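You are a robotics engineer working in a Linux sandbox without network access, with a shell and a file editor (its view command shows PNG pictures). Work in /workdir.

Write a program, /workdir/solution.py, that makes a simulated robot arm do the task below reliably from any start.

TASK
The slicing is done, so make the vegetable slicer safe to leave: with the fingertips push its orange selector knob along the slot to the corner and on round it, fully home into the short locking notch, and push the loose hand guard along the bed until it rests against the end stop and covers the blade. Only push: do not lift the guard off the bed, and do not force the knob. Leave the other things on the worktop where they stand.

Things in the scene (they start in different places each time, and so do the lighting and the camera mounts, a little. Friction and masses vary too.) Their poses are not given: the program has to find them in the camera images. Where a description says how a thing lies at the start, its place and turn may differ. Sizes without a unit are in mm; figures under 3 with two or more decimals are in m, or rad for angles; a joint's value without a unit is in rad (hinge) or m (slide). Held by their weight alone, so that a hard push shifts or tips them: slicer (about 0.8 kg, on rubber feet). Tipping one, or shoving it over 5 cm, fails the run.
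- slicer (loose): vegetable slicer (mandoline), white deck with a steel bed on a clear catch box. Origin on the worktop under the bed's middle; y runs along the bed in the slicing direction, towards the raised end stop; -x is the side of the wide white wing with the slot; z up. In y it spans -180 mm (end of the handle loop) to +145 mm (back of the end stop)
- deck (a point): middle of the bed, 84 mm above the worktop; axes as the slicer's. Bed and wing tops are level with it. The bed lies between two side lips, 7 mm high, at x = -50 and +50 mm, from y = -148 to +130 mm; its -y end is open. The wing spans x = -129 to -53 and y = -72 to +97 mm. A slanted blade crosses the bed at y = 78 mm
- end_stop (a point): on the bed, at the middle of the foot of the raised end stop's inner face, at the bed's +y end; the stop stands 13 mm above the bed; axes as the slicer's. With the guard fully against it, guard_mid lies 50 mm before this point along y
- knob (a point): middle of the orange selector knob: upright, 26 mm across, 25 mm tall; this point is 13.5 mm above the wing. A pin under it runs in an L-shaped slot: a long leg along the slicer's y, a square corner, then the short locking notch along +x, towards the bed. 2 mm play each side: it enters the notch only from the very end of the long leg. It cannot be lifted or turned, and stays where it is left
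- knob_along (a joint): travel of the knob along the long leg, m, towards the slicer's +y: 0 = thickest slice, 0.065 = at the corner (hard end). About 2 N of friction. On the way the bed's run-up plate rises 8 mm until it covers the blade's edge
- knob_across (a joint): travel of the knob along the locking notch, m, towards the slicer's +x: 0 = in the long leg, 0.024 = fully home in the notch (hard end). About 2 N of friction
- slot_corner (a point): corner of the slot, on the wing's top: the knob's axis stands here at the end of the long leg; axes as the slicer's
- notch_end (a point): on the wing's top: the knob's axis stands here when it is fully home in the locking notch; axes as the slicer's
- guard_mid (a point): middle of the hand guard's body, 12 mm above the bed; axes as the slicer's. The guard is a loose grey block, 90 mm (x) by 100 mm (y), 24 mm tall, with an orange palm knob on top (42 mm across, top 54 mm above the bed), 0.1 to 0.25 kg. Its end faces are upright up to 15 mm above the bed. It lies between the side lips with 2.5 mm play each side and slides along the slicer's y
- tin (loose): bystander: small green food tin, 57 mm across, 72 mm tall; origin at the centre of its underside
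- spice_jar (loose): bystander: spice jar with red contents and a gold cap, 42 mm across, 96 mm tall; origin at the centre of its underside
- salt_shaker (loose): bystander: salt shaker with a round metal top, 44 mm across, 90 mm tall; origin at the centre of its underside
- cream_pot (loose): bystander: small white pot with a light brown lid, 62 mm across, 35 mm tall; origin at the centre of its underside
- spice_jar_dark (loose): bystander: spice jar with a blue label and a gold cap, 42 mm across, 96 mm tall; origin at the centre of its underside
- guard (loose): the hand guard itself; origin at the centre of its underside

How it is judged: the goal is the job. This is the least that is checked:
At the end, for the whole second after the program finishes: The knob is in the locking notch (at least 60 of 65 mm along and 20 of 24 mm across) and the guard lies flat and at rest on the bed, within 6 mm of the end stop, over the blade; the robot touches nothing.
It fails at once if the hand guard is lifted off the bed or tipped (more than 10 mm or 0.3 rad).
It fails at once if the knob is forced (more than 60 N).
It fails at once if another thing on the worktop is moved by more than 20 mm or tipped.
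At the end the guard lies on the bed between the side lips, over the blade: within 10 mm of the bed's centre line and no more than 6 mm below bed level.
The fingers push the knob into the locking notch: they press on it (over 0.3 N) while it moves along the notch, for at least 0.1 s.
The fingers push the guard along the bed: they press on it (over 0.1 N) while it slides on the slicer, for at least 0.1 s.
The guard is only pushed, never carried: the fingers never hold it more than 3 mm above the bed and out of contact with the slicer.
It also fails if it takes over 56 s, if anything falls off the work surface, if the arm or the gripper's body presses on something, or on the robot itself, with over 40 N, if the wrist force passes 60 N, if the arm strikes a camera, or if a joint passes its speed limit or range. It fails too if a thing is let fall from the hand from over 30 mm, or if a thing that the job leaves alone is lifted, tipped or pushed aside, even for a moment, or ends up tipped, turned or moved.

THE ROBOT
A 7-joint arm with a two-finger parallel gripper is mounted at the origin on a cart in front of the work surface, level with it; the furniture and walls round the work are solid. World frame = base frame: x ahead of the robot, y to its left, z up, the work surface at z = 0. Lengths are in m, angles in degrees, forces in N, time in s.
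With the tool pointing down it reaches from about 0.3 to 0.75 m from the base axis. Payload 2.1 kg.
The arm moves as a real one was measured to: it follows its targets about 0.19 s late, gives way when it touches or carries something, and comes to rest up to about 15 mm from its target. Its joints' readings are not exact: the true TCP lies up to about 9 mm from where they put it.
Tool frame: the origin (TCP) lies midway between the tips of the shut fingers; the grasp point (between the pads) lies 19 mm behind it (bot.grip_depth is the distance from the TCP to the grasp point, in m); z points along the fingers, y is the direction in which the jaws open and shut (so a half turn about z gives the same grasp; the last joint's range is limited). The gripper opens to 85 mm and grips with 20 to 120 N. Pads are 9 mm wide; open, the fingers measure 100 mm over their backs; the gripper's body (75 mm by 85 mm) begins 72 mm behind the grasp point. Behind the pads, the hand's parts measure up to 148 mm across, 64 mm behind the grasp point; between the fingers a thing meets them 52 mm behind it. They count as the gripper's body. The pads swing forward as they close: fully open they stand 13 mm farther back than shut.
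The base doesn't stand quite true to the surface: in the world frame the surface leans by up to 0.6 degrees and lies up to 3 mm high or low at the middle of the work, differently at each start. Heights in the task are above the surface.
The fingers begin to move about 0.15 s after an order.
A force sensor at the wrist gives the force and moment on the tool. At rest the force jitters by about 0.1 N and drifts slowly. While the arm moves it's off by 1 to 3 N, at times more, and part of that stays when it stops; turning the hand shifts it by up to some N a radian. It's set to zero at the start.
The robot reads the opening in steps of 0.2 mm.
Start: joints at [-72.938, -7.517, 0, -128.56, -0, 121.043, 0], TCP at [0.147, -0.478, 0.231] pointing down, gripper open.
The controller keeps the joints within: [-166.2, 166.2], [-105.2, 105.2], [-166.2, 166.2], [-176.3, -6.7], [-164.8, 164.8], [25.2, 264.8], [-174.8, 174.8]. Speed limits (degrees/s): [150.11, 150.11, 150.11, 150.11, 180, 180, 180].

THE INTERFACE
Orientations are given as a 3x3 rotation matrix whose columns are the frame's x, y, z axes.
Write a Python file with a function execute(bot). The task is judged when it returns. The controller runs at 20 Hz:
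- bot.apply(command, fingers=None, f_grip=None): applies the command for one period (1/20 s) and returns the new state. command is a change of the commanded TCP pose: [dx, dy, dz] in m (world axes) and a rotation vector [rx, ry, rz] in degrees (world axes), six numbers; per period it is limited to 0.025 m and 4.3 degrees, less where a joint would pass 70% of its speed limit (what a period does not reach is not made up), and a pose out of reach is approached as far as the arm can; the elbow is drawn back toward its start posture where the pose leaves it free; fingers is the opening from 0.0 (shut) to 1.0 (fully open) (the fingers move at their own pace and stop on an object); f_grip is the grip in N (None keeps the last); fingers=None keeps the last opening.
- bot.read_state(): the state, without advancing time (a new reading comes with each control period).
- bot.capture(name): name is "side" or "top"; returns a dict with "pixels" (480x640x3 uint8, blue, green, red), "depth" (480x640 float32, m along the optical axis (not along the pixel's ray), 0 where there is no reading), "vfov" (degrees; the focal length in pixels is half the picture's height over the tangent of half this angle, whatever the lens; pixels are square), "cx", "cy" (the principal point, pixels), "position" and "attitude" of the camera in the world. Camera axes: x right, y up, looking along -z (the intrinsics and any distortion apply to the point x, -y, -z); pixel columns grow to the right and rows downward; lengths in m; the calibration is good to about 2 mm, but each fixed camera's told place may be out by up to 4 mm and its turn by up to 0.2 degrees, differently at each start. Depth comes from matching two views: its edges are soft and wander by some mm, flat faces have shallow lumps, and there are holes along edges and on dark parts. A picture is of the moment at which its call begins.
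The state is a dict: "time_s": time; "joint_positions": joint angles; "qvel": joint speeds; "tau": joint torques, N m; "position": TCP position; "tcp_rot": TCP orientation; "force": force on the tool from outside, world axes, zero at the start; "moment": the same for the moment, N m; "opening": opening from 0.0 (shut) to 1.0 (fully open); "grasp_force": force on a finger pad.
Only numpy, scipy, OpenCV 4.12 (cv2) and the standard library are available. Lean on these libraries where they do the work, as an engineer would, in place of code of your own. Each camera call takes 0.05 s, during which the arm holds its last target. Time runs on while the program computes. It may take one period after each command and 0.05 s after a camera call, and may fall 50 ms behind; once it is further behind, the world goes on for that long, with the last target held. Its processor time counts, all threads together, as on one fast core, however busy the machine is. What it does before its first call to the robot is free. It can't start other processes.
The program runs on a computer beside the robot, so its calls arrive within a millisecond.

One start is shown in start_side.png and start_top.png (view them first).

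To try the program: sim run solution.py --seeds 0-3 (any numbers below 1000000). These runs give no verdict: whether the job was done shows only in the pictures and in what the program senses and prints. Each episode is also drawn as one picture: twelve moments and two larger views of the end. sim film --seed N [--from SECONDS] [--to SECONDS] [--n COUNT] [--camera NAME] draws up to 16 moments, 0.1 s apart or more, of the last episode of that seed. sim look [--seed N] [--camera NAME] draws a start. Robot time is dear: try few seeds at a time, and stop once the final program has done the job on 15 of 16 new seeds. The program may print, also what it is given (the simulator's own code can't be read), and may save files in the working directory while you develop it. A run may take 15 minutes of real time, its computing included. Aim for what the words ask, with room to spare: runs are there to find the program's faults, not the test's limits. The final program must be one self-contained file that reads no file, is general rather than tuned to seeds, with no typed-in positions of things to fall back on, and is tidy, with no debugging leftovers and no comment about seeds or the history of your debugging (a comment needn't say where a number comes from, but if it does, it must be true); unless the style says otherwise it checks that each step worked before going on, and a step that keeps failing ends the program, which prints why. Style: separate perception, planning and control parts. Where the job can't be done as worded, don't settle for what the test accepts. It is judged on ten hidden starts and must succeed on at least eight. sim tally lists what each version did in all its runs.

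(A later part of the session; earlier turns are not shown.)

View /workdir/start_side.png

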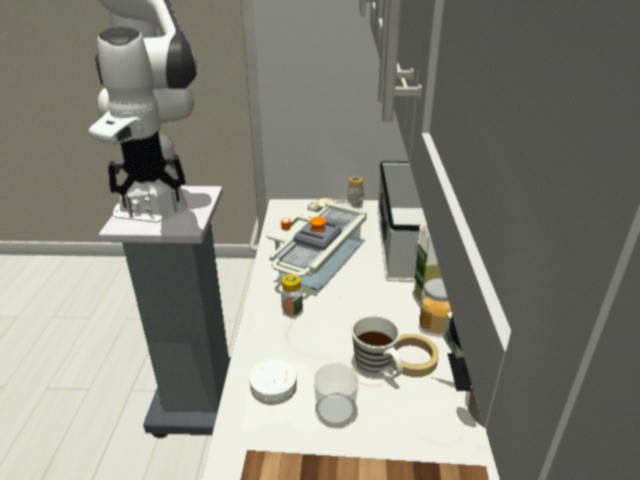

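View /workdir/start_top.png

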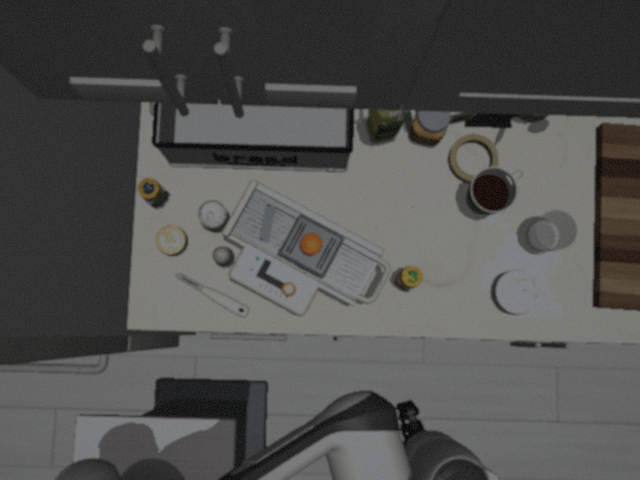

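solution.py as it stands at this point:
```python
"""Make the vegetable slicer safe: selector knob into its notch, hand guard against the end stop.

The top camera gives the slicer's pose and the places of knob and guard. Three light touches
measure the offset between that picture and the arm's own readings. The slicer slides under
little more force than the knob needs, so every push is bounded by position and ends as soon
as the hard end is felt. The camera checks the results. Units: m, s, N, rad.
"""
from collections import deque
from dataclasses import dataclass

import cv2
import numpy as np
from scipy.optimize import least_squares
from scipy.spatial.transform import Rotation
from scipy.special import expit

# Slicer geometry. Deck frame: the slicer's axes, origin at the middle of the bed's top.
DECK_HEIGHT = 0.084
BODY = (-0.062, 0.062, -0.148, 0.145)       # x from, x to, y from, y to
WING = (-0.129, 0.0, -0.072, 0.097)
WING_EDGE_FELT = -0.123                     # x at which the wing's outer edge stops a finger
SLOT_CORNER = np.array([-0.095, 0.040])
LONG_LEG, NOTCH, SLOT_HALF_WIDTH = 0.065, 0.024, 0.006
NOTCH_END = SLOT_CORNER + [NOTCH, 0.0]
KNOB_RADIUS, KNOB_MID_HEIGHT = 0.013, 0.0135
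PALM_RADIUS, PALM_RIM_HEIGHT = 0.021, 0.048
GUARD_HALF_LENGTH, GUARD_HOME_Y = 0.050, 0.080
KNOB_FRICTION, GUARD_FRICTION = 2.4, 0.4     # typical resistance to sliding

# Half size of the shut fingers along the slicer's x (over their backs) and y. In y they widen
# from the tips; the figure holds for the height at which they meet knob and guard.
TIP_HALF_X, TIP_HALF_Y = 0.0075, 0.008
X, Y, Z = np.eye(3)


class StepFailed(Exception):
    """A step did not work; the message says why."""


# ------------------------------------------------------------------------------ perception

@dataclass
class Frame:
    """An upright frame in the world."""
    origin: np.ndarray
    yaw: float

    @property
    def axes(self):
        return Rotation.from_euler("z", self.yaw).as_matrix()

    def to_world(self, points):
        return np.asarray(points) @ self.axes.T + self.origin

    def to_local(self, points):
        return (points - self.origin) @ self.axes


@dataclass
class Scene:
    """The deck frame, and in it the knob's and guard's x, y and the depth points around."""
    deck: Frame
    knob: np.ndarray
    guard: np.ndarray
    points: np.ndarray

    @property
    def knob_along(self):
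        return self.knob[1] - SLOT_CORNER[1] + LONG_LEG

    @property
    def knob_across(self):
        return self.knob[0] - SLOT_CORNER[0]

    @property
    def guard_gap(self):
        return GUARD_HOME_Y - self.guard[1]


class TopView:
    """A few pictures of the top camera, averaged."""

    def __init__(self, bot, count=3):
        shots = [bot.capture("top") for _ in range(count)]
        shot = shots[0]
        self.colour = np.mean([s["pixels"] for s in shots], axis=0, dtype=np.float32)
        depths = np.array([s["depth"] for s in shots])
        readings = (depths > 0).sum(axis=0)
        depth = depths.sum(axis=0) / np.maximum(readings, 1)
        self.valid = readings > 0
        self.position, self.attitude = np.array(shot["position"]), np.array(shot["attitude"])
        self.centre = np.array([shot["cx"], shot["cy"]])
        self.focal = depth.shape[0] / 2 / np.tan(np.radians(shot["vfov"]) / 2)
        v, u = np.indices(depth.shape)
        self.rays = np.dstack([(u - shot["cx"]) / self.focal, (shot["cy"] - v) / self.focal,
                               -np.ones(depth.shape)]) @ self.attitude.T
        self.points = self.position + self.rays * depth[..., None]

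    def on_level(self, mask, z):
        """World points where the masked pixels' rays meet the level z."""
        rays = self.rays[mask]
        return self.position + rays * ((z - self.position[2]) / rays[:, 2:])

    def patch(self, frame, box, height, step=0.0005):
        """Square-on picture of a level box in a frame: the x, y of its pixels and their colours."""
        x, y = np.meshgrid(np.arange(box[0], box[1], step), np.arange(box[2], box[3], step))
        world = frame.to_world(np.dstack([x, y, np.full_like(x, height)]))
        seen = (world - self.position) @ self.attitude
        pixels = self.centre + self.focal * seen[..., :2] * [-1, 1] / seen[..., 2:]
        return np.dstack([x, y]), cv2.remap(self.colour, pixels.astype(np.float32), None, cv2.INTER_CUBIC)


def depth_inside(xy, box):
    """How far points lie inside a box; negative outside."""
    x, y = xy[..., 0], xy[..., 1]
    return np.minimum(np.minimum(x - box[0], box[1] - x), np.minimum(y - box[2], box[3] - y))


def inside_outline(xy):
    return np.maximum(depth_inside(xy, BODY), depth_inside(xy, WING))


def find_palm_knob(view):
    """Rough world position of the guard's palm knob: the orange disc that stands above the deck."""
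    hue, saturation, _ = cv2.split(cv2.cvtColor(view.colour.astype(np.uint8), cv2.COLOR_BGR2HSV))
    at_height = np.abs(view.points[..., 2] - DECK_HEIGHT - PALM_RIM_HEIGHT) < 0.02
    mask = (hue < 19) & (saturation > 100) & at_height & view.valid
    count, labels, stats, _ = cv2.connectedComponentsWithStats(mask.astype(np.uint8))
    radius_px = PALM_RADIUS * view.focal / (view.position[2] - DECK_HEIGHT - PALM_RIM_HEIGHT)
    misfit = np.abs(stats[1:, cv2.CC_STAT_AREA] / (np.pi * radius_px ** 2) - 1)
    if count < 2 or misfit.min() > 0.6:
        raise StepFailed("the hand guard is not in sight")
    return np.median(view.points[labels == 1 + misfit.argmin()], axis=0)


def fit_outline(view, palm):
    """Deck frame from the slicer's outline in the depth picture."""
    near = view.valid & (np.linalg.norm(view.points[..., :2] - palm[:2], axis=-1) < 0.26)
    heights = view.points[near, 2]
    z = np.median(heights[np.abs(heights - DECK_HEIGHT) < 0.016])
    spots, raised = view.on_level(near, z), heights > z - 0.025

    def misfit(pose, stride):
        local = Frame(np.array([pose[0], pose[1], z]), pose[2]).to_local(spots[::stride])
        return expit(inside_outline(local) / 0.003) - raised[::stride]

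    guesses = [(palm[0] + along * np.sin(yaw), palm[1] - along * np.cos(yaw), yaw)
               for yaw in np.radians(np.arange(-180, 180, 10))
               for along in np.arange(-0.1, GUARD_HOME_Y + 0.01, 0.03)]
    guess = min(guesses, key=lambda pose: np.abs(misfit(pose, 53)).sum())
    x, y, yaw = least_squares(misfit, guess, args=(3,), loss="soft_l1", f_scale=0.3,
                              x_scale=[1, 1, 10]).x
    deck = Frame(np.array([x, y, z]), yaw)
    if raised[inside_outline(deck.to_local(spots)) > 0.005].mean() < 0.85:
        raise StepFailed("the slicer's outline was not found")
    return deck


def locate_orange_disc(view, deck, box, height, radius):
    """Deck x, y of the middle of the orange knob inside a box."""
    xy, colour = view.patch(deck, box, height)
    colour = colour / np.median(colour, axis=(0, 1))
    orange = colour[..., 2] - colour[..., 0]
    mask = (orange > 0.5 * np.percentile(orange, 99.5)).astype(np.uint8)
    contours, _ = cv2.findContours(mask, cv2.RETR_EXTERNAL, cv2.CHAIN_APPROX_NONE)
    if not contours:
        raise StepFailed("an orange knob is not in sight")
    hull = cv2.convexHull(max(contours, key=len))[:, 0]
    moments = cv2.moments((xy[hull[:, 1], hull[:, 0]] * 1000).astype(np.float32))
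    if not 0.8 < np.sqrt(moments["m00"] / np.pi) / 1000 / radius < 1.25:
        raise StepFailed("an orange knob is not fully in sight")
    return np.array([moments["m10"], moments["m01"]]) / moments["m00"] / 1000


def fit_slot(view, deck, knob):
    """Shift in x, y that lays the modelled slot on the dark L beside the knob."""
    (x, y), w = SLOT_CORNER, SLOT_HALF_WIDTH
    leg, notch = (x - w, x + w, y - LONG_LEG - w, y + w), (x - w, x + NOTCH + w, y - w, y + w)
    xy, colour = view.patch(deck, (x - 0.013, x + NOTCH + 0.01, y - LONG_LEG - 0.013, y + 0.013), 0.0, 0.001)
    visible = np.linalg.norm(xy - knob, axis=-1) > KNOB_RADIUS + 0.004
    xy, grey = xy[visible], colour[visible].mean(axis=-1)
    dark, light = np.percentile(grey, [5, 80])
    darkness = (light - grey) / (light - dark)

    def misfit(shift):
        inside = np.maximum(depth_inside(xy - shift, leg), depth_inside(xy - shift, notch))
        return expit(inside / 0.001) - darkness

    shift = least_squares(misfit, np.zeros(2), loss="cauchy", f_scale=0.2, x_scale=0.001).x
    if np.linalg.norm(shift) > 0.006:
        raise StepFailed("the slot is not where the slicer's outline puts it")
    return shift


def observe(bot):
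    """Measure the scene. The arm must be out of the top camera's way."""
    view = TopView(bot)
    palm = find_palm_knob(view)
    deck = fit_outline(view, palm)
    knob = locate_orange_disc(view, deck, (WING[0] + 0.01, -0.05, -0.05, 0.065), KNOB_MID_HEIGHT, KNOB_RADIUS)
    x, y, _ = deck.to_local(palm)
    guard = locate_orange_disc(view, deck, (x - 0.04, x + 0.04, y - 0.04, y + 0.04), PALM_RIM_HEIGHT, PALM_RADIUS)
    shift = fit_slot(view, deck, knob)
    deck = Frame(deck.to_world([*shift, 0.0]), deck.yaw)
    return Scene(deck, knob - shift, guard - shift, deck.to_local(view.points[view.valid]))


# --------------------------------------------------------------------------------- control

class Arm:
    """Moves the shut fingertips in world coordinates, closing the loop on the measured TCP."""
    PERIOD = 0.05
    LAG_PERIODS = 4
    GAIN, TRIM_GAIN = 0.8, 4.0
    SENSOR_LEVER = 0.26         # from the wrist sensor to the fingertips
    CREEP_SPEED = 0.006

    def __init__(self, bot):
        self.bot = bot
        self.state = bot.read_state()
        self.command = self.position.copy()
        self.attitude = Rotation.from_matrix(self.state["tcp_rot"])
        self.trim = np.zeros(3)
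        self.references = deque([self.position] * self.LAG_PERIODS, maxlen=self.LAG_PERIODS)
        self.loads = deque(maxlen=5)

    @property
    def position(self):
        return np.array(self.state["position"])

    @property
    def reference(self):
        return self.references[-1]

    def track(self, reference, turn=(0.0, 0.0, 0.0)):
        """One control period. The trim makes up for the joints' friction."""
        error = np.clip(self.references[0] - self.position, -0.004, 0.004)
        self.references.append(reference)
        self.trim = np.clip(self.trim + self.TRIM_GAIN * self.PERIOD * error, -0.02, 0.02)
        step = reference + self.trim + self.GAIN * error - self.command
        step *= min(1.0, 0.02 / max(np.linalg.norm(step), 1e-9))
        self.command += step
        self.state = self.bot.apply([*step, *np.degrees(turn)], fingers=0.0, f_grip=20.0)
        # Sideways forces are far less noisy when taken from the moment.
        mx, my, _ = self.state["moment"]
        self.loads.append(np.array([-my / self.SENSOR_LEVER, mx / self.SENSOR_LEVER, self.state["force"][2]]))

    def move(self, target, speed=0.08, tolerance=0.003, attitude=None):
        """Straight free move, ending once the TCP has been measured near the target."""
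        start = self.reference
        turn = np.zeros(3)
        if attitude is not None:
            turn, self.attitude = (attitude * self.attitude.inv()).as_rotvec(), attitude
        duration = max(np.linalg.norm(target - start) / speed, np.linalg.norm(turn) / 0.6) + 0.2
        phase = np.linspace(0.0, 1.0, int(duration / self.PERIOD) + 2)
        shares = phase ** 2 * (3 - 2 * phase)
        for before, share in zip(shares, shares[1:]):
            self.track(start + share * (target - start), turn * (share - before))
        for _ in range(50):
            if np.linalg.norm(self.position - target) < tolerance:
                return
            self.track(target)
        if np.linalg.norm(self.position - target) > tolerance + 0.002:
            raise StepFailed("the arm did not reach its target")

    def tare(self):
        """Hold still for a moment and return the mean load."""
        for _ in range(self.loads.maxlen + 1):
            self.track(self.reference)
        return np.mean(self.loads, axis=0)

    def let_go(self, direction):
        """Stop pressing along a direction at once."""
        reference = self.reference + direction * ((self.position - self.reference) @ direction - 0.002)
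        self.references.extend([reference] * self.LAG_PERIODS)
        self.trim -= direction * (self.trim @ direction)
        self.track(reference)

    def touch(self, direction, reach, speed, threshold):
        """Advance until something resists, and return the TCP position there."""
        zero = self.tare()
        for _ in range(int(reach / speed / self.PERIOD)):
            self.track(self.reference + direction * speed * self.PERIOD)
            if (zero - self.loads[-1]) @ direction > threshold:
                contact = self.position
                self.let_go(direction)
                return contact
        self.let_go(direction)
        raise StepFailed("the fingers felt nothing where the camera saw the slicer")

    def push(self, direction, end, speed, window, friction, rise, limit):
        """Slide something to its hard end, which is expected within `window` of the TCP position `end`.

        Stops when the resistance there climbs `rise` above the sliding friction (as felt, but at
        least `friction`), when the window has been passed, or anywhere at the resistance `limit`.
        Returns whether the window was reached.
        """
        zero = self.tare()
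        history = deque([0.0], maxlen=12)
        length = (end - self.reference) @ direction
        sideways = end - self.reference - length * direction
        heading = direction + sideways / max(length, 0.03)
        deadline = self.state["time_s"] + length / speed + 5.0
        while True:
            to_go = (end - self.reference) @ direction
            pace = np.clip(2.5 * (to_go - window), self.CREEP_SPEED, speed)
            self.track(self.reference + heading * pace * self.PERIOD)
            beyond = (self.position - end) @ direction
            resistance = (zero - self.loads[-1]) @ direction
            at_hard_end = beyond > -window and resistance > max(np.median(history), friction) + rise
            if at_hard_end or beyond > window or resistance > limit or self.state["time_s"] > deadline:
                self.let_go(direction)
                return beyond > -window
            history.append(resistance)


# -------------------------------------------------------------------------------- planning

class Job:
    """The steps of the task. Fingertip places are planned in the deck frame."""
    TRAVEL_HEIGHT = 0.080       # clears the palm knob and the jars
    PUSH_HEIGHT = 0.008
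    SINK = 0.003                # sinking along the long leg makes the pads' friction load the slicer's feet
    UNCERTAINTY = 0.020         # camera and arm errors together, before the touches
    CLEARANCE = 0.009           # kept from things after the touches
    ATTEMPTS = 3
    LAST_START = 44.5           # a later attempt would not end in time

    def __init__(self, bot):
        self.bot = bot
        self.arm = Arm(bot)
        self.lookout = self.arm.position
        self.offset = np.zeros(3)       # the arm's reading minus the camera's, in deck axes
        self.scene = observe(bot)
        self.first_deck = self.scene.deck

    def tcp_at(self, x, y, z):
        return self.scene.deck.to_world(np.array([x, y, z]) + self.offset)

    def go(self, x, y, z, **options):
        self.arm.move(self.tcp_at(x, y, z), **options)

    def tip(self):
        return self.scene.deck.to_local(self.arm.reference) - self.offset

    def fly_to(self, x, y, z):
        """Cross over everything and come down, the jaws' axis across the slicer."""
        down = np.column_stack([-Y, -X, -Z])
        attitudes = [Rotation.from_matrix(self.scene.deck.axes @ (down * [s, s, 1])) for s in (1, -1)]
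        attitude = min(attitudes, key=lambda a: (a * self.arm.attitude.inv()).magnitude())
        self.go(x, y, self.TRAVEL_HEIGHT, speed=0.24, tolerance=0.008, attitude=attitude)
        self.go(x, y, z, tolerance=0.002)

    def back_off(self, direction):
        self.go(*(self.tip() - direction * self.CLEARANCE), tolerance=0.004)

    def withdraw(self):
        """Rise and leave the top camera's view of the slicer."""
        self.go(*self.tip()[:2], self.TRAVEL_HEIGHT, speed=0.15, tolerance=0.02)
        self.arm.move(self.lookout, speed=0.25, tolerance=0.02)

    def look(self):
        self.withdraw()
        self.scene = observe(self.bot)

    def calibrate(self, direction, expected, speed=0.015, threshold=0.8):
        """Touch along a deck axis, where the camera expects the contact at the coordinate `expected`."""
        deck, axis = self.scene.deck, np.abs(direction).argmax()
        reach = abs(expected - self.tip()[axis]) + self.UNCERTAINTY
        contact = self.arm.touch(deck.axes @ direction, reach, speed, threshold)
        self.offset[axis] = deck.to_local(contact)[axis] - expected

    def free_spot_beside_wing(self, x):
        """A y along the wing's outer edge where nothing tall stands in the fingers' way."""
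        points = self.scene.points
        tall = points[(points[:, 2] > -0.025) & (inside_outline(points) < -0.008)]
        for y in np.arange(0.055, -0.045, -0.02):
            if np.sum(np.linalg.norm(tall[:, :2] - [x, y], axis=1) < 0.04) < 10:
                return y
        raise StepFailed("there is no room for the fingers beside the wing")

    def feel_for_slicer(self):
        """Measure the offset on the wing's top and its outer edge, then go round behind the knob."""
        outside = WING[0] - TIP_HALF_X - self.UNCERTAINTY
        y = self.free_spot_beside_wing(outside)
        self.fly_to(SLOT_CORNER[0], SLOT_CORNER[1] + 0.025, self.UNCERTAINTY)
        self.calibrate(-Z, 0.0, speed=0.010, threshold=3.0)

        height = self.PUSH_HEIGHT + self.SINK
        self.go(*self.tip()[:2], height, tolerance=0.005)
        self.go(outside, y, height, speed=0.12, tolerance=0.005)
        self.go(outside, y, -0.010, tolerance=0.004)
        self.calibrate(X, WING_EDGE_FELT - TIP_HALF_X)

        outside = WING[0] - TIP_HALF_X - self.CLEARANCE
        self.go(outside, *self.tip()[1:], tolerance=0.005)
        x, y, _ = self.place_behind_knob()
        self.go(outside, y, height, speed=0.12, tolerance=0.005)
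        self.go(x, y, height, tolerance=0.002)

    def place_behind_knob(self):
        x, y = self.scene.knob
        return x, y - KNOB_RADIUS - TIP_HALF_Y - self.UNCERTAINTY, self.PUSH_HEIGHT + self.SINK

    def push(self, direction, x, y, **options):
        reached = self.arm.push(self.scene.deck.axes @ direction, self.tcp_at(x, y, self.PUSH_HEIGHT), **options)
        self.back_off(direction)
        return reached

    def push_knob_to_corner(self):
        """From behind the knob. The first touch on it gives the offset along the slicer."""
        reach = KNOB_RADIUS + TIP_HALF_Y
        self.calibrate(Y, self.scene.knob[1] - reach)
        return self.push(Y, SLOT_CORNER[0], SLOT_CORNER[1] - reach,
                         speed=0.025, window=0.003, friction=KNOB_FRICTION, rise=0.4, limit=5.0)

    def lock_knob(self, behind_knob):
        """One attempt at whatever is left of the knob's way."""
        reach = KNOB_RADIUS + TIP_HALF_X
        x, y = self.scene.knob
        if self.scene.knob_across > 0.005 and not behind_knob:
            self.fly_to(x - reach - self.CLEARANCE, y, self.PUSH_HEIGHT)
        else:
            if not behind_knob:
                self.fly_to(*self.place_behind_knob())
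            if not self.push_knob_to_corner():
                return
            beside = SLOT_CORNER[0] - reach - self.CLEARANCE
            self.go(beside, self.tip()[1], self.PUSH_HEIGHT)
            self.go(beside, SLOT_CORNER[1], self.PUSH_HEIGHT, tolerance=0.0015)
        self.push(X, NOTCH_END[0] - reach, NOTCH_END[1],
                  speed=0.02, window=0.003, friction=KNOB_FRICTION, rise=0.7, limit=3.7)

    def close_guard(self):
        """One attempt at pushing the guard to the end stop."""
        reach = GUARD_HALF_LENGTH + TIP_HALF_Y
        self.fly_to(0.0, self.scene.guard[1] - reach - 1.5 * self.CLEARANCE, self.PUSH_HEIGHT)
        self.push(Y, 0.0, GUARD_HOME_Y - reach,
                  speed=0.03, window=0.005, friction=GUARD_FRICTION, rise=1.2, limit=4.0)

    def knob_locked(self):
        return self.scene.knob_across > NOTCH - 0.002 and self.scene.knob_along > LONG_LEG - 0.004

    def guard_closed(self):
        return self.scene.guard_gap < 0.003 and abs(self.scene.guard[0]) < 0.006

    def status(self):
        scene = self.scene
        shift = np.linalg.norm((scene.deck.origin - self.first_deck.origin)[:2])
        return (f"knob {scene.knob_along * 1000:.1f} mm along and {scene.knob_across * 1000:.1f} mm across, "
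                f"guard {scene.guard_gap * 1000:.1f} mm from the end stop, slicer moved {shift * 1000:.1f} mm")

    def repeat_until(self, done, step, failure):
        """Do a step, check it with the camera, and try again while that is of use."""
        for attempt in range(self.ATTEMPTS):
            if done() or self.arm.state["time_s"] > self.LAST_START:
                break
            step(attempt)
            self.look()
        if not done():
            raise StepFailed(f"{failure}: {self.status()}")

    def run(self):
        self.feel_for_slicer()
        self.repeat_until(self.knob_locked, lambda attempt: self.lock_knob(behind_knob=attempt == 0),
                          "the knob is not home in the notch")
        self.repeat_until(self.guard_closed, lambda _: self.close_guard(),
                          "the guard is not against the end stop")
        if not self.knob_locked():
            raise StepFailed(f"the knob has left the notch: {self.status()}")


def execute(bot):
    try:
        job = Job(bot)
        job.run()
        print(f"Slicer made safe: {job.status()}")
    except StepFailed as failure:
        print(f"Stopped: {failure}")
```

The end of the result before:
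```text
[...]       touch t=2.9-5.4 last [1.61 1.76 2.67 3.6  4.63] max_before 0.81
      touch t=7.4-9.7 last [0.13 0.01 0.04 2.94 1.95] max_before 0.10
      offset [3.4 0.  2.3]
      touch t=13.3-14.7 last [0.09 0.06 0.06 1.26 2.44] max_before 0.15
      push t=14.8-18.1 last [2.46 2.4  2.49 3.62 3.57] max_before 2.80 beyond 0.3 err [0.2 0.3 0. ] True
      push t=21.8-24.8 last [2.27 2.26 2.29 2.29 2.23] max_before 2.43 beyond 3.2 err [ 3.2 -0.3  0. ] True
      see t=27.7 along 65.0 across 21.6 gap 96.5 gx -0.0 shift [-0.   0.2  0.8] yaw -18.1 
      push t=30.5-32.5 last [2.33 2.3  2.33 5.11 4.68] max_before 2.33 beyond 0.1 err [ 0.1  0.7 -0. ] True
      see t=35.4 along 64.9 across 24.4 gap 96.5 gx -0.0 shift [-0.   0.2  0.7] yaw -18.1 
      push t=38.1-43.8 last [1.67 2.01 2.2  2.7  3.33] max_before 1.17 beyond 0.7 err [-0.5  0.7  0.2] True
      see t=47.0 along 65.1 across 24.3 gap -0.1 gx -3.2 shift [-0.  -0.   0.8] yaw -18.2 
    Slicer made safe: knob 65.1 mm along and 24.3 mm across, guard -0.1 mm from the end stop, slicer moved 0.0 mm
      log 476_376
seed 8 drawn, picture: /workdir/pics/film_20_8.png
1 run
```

```bash
cd /workdir; python3 - <<'E'
s=open('solution.py').read()
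def r(a,b):
    global s
    assert s.count(a)==1,a
    s=s.replace(a,b)
r("""        if self.scene.knob_across > 0.005 and not behind_knob:
""","""        round_corner = self.scene.knob_along > LONG_LEG - 0.002 and self.scene.knob_across > 0.005
        if round_corner and not behind_knob:
""")
r("""        self.calibrate(Y, self.scene.knob[1] - reach)
        return self.push(Y, SLOT_CORNER[0], SLOT""","""        x, y = self.scene.knob
        self.calibrate(Y, y - reach)
        return self.push(Y, x, SLOT""")
r("""        self.lookout = self.arm.position
""","""        self.lookout = self.arm.position        # the arm starts clear of the camera's view
""")
r("self.offset = np.zeros(3)       #","self.offset = np.zeros(3)               #")
r("""    def tip(self):
""","""    def tip(self):
        \"\"\"Where the fingertips have been sent, in the deck frame.\"\"\"
""")
r("""    def push(self, direction, x, y, **options):
""","""    def push(self, direction, x, y, **options):
        \"\"\"Push along a deck axis to the hard end expected with the fingertips at x, y, then back off.\"\"\"
""")
open('solution.py','w').write(s)
E
sed -n '/^class Job/,$p' solution.py; sim run solution.py --seeds 100-107
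```

```text
class Job:
    """The steps of the task. Fingertip places are planned in the deck frame."""
    TRAVEL_HEIGHT = 0.080       # clears the palm knob and the jars
    PUSH_HEIGHT = 0.008
    SINK = 0.003                # sinking along the long leg makes the pads' friction load the slicer's feet
    UNCERTAINTY = 0.020         # camera and arm errors together, before the touches
    CLEARANCE = 0.009           # kept from things after the touches
    ATTEMPTS = 3
    LAST_START = 44.5           # a later attempt would not end in time

    def __init__(self, bot):
        self.bot = bot
        self.arm = Arm(bot)
        self.lookout = self.arm.position        # the arm starts clear of the camera's view
        self.offset = np.zeros(3)               # the arm's reading minus the camera's, in deck axes
        self.scene = observe(bot)
        self.first_deck = self.scene.deck

    def tcp_at(self, x, y, z):
        return self.scene.deck.to_world(np.array([x, y, z]) + self.offset)

    def go(self, x, y, z, **options):
        self.arm.move(self.tcp_at(x, y, z), **options)

    def tip(self):
        """Where the fingertips have been sent, in the deck frame."""
        return self.scene.deck.to_local(self.arm.reference) - self.offset

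    def fly_to(self, x, y, z):
        """Cross over everything and come down, the jaws' axis across the slicer."""
        down = np.column_stack([-Y, -X, -Z])
        attitudes = [Rotation.from_matrix(self.scene.deck.axes @ (down * [s, s, 1])) for s in (1, -1)]
        attitude = min(attitudes, key=lambda a: (a * self.arm.attitude.inv()).magnitude())
        self.go(x, y, self.TRAVEL_HEIGHT, speed=0.24, tolerance=0.008, attitude=attitude)
        self.go(x, y, z, tolerance=0.002)

    def back_off(self, direction):
        self.go(*(self.tip() - direction * self.CLEARANCE), tolerance=0.004)

    def withdraw(self):
        """Rise and leave the top camera's view of the slicer."""
        self.go(*self.tip()[:2], self.TRAVEL_HEIGHT, speed=0.15, tolerance=0.02)
        self.arm.move(self.lookout, speed=0.25, tolerance=0.02)

    def look(self):
        self.withdraw()
        self.scene = observe(self.bot)

    def calibrate(self, direction, expected, speed=0.015, threshold=0.8):
        """Touch along a deck axis, where the camera expects the contact at the coordinate `expected`."""
        deck, axis = self.scene.deck, np.abs(direction).argmax()
        reach = abs(expected - self.tip()[axis]) + self.UNCERTAINTY
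        contact = self.arm.touch(deck.axes @ direction, reach, speed, threshold)
        self.offset[axis] = deck.to_local(contact)[axis] - expected

    def free_spot_beside_wing(self, x):
        """A y along the wing's outer edge where nothing tall stands in the fingers' way."""
        points = self.scene.points
        tall = points[(points[:, 2] > -0.025) & (inside_outline(points) < -0.008)]
        for y in np.arange(0.055, -0.045, -0.02):
            if np.sum(np.linalg.norm(tall[:, :2] - [x, y], axis=1) < 0.04) < 10:
                return y
        raise StepFailed("there is no room for the fingers beside the wing")

    def feel_for_slicer(self):
        """Measure the offset on the wing's top and its outer edge, then go round behind the knob."""
        outside = WING[0] - TIP_HALF_X - self.UNCERTAINTY
        y = self.free_spot_beside_wing(outside)
        self.fly_to(SLOT_CORNER[0], SLOT_CORNER[1] + 0.025, self.UNCERTAINTY)
        self.calibrate(-Z, 0.0, speed=0.010, threshold=3.0)

        height = self.PUSH_HEIGHT + self.SINK
        self.go(*self.tip()[:2], height, tolerance=0.005)
        self.go(outside, y, height, speed=0.12, tolerance=0.005)
        self.go(outside, y, -0.010, tolerance=0.004)
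        self.calibrate(X, WING_EDGE_FELT - TIP_HALF_X)

        outside = WING[0] - TIP_HALF_X - self.CLEARANCE
        self.go(outside, *self.tip()[1:], tolerance=0.005)
        x, y, _ = self.place_behind_knob()
        self.go(outside, y, height, speed=0.12, tolerance=0.005)
        self.go(x, y, height, tolerance=0.002)

    def place_behind_knob(self):
        x, y = self.scene.knob
        return x, y - KNOB_RADIUS - TIP_HALF_Y - self.UNCERTAINTY, self.PUSH_HEIGHT + self.SINK

    def push(self, direction, x, y, **options):
        """Push along a deck axis to the hard end expected with the fingertips at x, y, then back off."""
        reached = self.arm.push(self.scene.deck.axes @ direction, self.tcp_at(x, y, self.PUSH_HEIGHT), **options)
        self.back_off(direction)
        return reached

    def push_knob_to_corner(self):
        """From behind the knob. The first touch on it gives the offset along the slicer."""
        reach = KNOB_RADIUS + TIP_HALF_Y
        x, y = self.scene.knob
        self.calibrate(Y, y - reach)
        return self.push(Y, x, SLOT_CORNER[1] - reach,
                         speed=0.025, window=0.003, friction=KNOB_FRICTION, rise=0.4, limit=5.0)

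    def lock_knob(self, behind_knob):
        """One attempt at whatever is left of the knob's way."""
        reach = KNOB_RADIUS + TIP_HALF_X
        x, y = self.scene.knob
        round_corner = self.scene.knob_along > LONG_LEG - 0.002 and self.scene.knob_across > 0.005
        if round_corner and not behind_knob:
            self.fly_to(x - reach - self.CLEARANCE, y, self.PUSH_HEIGHT)
        else:
            if not behind_knob:
                self.fly_to(*self.place_behind_knob())
            if not self.push_knob_to_corner():
                return
            beside = SLOT_CORNER[0] - reach - self.CLEARANCE
            self.go(beside, self.tip()[1], self.PUSH_HEIGHT)
            self.go(beside, SLOT_CORNER[1], self.PUSH_HEIGHT, tolerance=0.0015)
        self.push(X, NOTCH_END[0] - reach, NOTCH_END[1],
                  speed=0.02, window=0.003, friction=KNOB_FRICTION, rise=0.7, limit=3.7)

    def close_guard(self):
        """One attempt at pushing the guard to the end stop."""
        reach = GUARD_HALF_LENGTH + TIP_HALF_Y
        self.fly_to(0.0, self.scene.guard[1] - reach - 1.5 * self.CLEARANCE, self.PUSH_HEIGHT)
        self.push(Y, 0.0, GUARD_HOME_Y - reach,
                  speed=0.03, window=0.005, friction=GUARD_FRICTION, rise=1.2, limit=4.0)

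    def knob_locked(self):
        return self.scene.knob_across > NOTCH - 0.002 and self.scene.knob_along > LONG_LEG - 0.004

    def guard_closed(self):
        return self.scene.guard_gap < 0.003 and abs(self.scene.guard[0]) < 0.006

    def status(self):
        scene = self.scene
        shift = np.linalg.norm((scene.deck.origin - self.first_deck.origin)[:2])
        return (f"knob {scene.knob_along * 1000:.1f} mm along and {scene.knob_across * 1000:.1f} mm across, "
                f"guard {scene.guard_gap * 1000:.1f} mm from the end stop, slicer moved {shift * 1000:.1f} mm")

    def repeat_until(self, done, step, failure):
        """Do a step, check it with the camera, and try again while that is of use."""
        for attempt in range(self.ATTEMPTS):
            if done() or self.arm.state["time_s"] > self.LAST_START:
                break
            step(attempt)
            self.look()
        if not done():
            raise StepFailed(f"{failure}: {self.status()}")

    def run(self):
        self.feel_for_slicer()
        self.repeat_until(self.knob_locked, lambda attempt: self.lock_knob(behind_knob=attempt == 0),
                          "the knob is not home in the notch")
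        self.repeat_until(self.guard_closed, lambda _: self.close_guard(),
                          "the guard is not against the end stop")
        if not self.knob_locked():
            raise StepFailed(f"the knob has left the notch: {self.status()}")


def execute(bot):
    try:
        job = Job(bot)
        job.run()
        print(f"Slicer made safe: {job.status()}")
    except StepFailed as failure:
        print(f"Stopped: {failure}")
seed 100: ran (39.59 s, 0.19 s of it while the program computed)
  peaks (forces smoothed over 0.04 s; joint_speed as a share of its limit): {'wrist_N': 5.71, 'joint_speed': 0.42}
  printed:
    Slicer made safe: knob 65.6 mm along and 25.1 mm across, guard 0.7 mm from the end stop, slicer moved 0.4 mm
seed 101: ran (39.18 s, 0.28 s of it while the program computed)
  peaks (forces smoothed over 0.04 s; joint_speed as a share of its limit): {'wrist_N': 4.99, 'joint_speed': 0.4}
  printed:
    Slicer made safe: knob 65.3 mm along and 24.2 mm across, guard -0.5 mm from the end stop, slicer moved 0.4 mm
seed 102: ran (38.43 s, 0.28 s of it while the program computed)
  peaks (forces smoothed over 0.04 s; joint_speed as a share of its limit): {'wrist_N': 5.28, 'joint_speed': 0.41}
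  printed:
    Slicer made safe: knob 65.2 mm along and 23.8 mm across, guard 0.0 mm from the end stop, slicer moved 0.3 mm
seed 103: ran (40.49 s, 0.34 s of it while the program computed)
  peaks (forces smoothed over 0.04 s; joint_speed as a share of its limit): {'wrist_N': 4.88, 'joint_speed': 0.38}
  printed:
    Slicer made safe: knob 64.8 mm along and 24.4 mm across, guard 0.8 mm from the end stop, slicer moved 0.2 mm
seed 104: ran (41.25 s, 0.25 s of it while the program computed)
  peaks (forces smoothed over 0.04 s; joint_speed as a share of its limit): {'wrist_N': 6.14, 'joint_speed': 0.41}
  printed:
    Slicer made safe: knob 65.4 mm along and 24.5 mm across, guard 0.5 mm from the end stop, slicer moved 0.1 mm
seed 105: ran (39.06 s, 0.31 s of it while the program computed)
  peaks (forces smoothed over 0.04 s; joint_speed as a share of its limit): {'wrist_N': 5.02, 'joint_speed': 0.39}
  printed:
    Slicer made safe: knob 65.5 mm along and 24.1 mm across, guard 0.1 mm from the end stop, slicer moved 0.1 mm
seed 106: ran (39.9 s, 0.4 s of it while the program computed)
  peaks (forces smoothed over 0.04 s; joint_speed as a share of its limit): {'wrist_N': 5.24, 'joint_speed': 0.36}
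  printed:
    Slicer made safe: knob 64.7 mm along and 24.5 mm across, guard 1.6 mm from the end stop, slicer moved 0.9 mm
seed 107: ran (41.3 s, 0.25 s of it while the program computed)
  peaks (forces smoothed over 0.04 s; joint_speed as a share of its limit): {'wrist_N': 5.67, 'joint_speed': 0.38}
  printed:
    Slicer made safe: knob 64.9 mm along and 24.1 mm across, guard 0.4 mm from the end stop, slicer moved 0.7 mm
seed 100 drawn, picture: /workdir/pics/film_28_100.png
seed 101 drawn, picture: /workdir/pics/film_28_101.png
seed 102 drawn, picture: /workdir/pics/film_28_102.png
seed 103 drawn, picture: /workdir/pics/film_28_103.png
seed 104 drawn, picture: /workdir/pics/film_28_104.png
seed 105 drawn, picture: /workdir/pics/film_28_105.png
seed 106 drawn, picture: /workdir/pics/film_28_106.png
seed 107 drawn, picture: /workdir/pics/film_28_107.png
8 run
```

View /workdir/pics/film_28_106.png

```bash
cd /workdir; python3 - <<'E'
import pickle,glob,numpy as np,cv2
T=[]
for f in sorted(glob.glob('data/r_*.pkl'))[:9]:
    V=pickle.load(open(f,'rb'))['views']; a,b=V[0]['colour'][150:340,110:480],V[-1]['colour'][150:340,110:480]
    T.append(cv2.resize(np.clip(a*.5+np.abs(a-b)*[0,0,6],0,255).astype('u1'),None,fx=1.6,fy=1.6))
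while len(T)<9:T.append(T[0]*0)
cv2.imwrite('pics/a.png',np.vstack([np.hstack(T[i:i+3]) for i in(0,3,6)]))
E
```

View /workdir/pics/a.png

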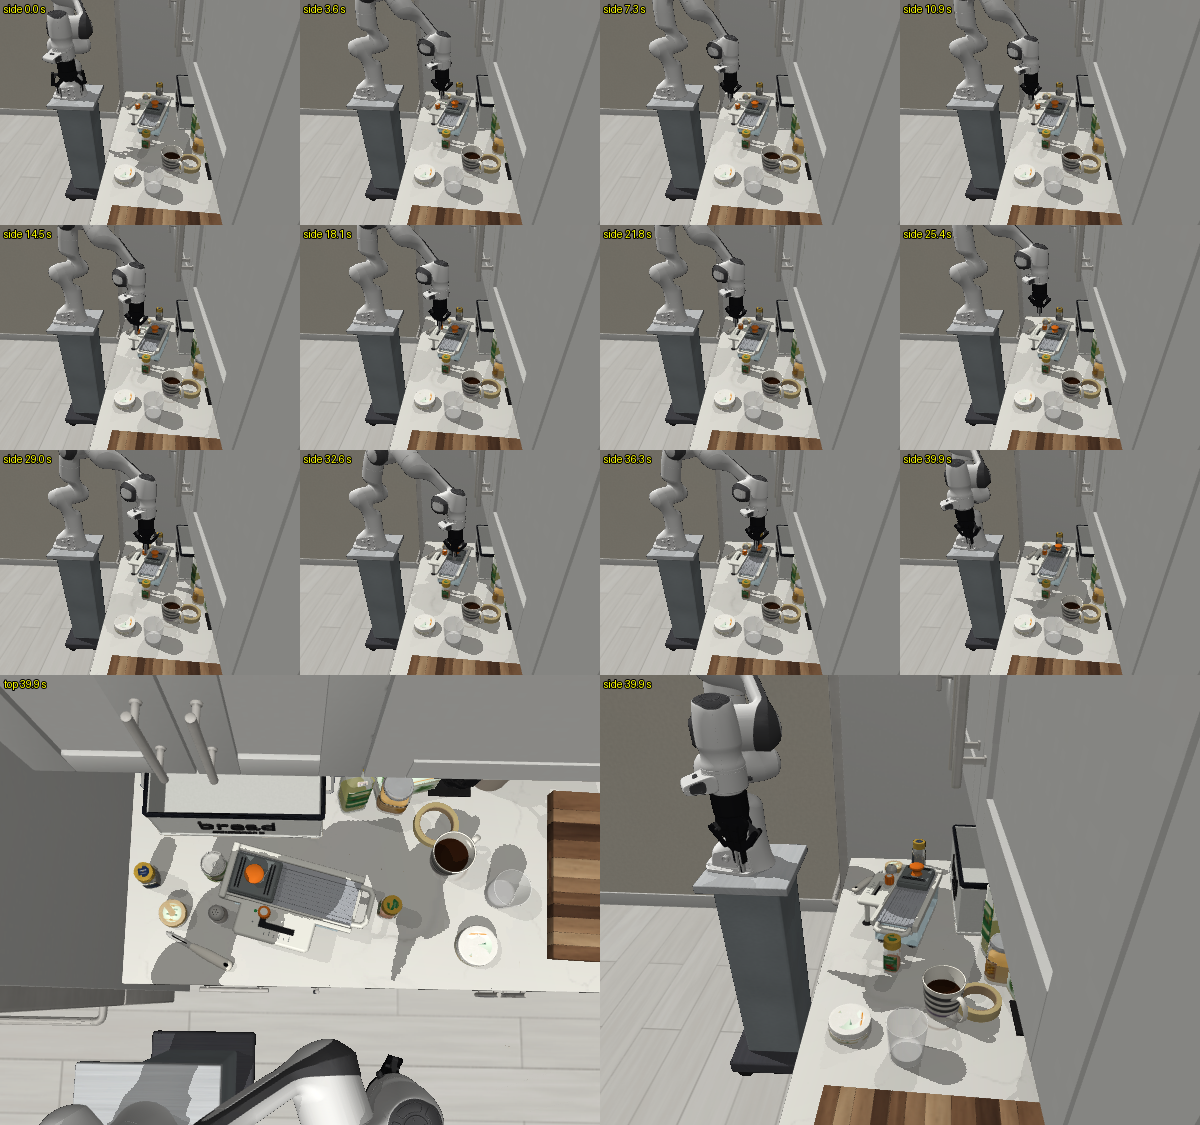

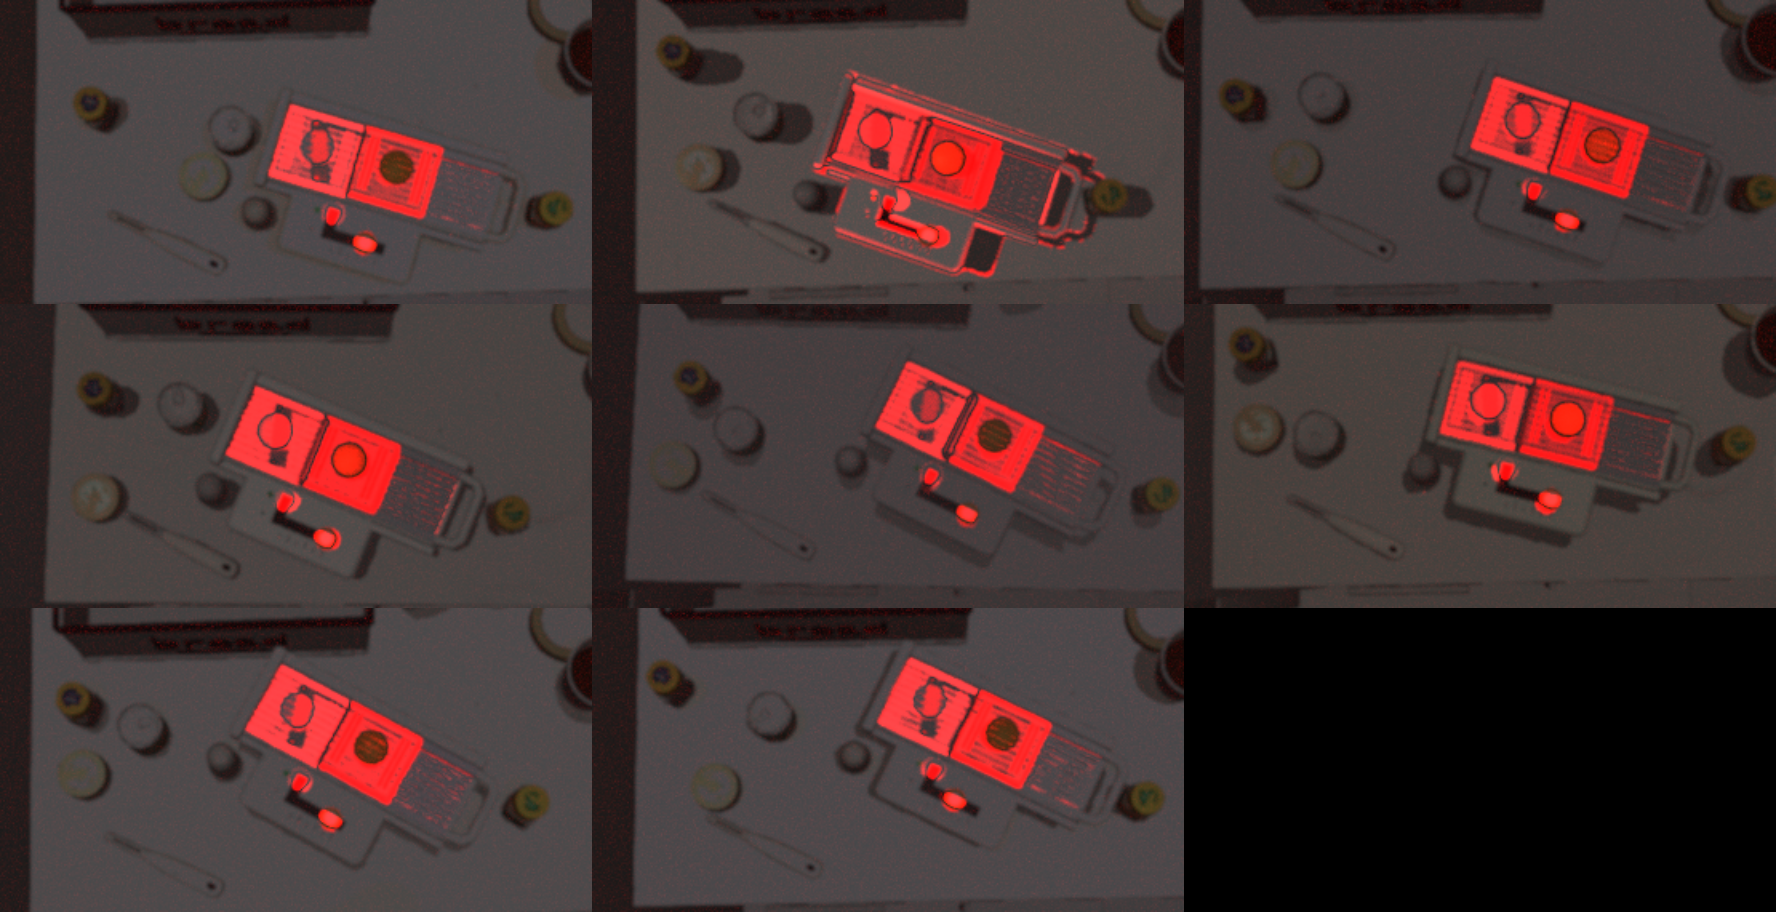

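```bash
cd /workdir; sim run solution.py --seeds 108-115; sim tally; python3 - <<'E'
import cv2,glob,numpy as np
T=[cv2.resize(cv2.imread(glob.glob(f'pics/film_*_{s}.png')[0])[800:1010,110:460],None,fx=1.35,fy=1.35) for s in range(100,116)]
cv2.imwrite('pics/a.png',np.vstack([np.hstack(T[i:i+4]) for i in range(0,16,4)]))
E
```

View /workdir/pics/a.png

```text
seed 108: ran (40.28 s, 0.33 s of it while the program computed)
  peaks (forces smoothed over 0.04 s; joint_speed as a share of its limit): {'wrist_N': 5.8, 'joint_speed': 0.39}
  printed:
    Slicer made safe: knob 65.2 mm along and 24.7 mm across, guard 0.9 mm from the end stop, slicer moved 0.5 mm
seed 109: ran (41.34 s, 0.29 s of it while the program computed)
  peaks (forces smoothed over 0.04 s; joint_speed as a share of its limit): {'wrist_N': 5.13, 'joint_speed': 0.39}
  printed:
    Slicer made safe: knob 65.5 mm along and 24.7 mm across, guard 0.5 mm from the end stop, slicer moved 0.5 mm
seed 110: ran (39.48 s, 0.33 s of it while the program computed)
  peaks (forces smoothed over 0.04 s; joint_speed as a share of its limit): {'wrist_N': 6.17, 'joint_speed': 0.39}
  printed:
    Slicer made safe: knob 65.1 mm along and 24.0 mm across, guard -0.4 mm from the end stop, slicer moved 0.4 mm
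seed 111: ran (40.21 s, 0.36 s of it while the program computed)
  peaks (forces smoothed over 0.04 s; joint_speed as a share of its limit): {'wrist_N': 5.44, 'joint_speed': 0.38}
  printed:
    Slicer made safe: knob 65.4 mm along and 23.9 mm across, guard 0.4 mm from the end stop, slicer moved 0.2 mm
seed 112: ran (38.55 s, 0.4 s of it while the program computed)
  peaks (forces smoothed over 0.04 s; joint_speed as a share of its limit): {'wrist_N': 5.74, 'joint_speed': 0.36}
  printed:
    Slicer made safe: knob 65.2 mm along and 24.1 mm across, guard 0.0 mm from the end stop, slicer moved 0.2 mm
seed 113: ran (37.82 s, 0.32 s of it while the program computed)
  peaks (forces smoothed over 0.04 s; joint_speed as a share of its limit): {'wrist_N': 6.35, 'joint_speed': 0.38}
  printed:
    Slicer made safe: knob 65.6 mm along and 24.2 mm across, guard -0.2 mm from the end stop, slicer moved 0.5 mm
seed 114: ran (40.95 s, 0.4 s of it while the program computed)
  peaks (forces smoothed over 0.04 s; joint_speed as a share of its limit): {'wrist_N': 5.27, 'joint_speed': 0.38}
  printed:
    Slicer made safe: knob 65.0 mm along and 24.2 mm across, guard 0.2 mm from the end stop, slicer moved 0.1 mm
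seed 115: ran (40.77 s, 0.37 s of it while the program computed)
  peaks (forces smoothed over 0.04 s; joint_speed as a share of its limit): {'wrist_N': 5.41, 'joint_speed': 0.4}
  printed:
    Slicer made safe: knob 65.9 mm along and 24.6 mm across, guard -0.0 mm from the end stop, slicer moved 0.1 mm
seed 108 drawn, picture: /workdir/pics/film_36_108.png
seed 109 drawn, picture: /workdir/pics/film_36_109.png
seed 110 drawn, picture: /workdir/pics/film_36_110.png
seed 111 drawn, picture: /workdir/pics/film_36_111.png
seed 112 drawn, picture: /workdir/pics/film_36_112.png
seed 113 drawn, picture: /workdir/pics/film_36_113.png
seed 114 drawn, picture: /workdir/pics/film_36_114.png
seed 115 drawn, picture: /workdir/pics/film_36_115.png
8 run
version 1, grab.py: 8 runs, on seeds 0-7; peak wrist force 0 N, highest fall 0 mm, largest shift of a thing to be left alone 0 mm
version 2, exp1.py: 1 runs, on seeds 0; peak wrist force 7 N, highest fall 0 mm, largest shift of a thing to be left alone 23 mm
version 3, dbg.py: 3 runs, on seeds 0-2; peak wrist force 6 N, highest fall 0 mm, largest shift of a thing to be left alone 0 mm
version 4, exp2.py: 1 runs, on seeds 3; peak wrist force 8 N, highest fall 0 mm, largest shift of a thing to be left alone 0 mm
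version 5, exp3.py: 1 runs, on seeds 0; peak wrist force 6 N, highest fall 0 mm, largest shift of a thing to be left alone 0 mm
version 6, dbg.py: 4 runs, on seeds 0,4-6; peak wrist force 6 N, highest fall 0 mm, largest shift of a thing to be left alone 0 mm
version 7, f1.py: 1 runs, on seeds 7; peak wrist force 6 N, highest fall 0 mm, largest shift of a thing to be left alone 0 mm
version 8, f2.py: 1 runs, on seeds 8; peak wrist force 6 N, highest fall 0 mm, largest shift of a thing to be left alone 0 mm
version 9, solution.py as it stands: 16 runs, on seeds 100-115; peak wrist force 6 N, highest fall 0 mm, largest shift of a thing to be left alone 0 mm
```

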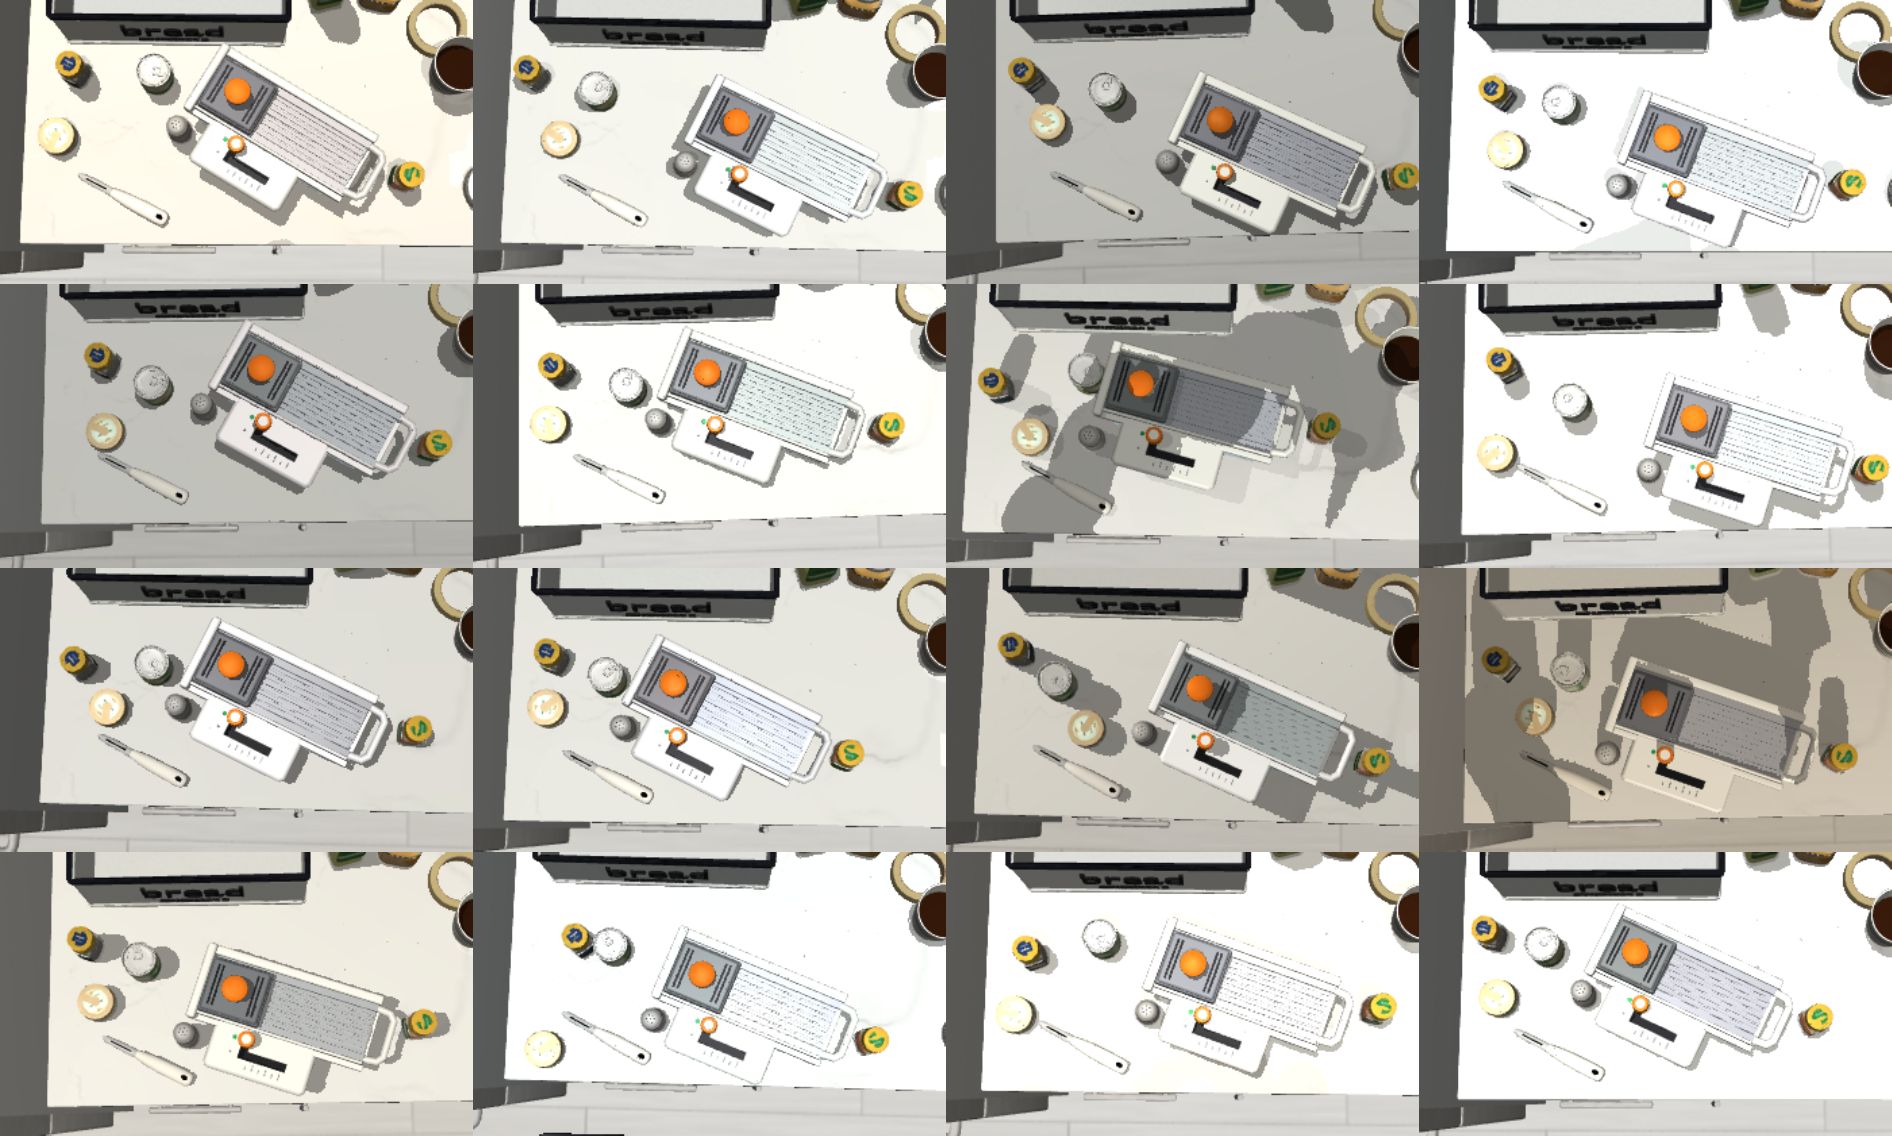

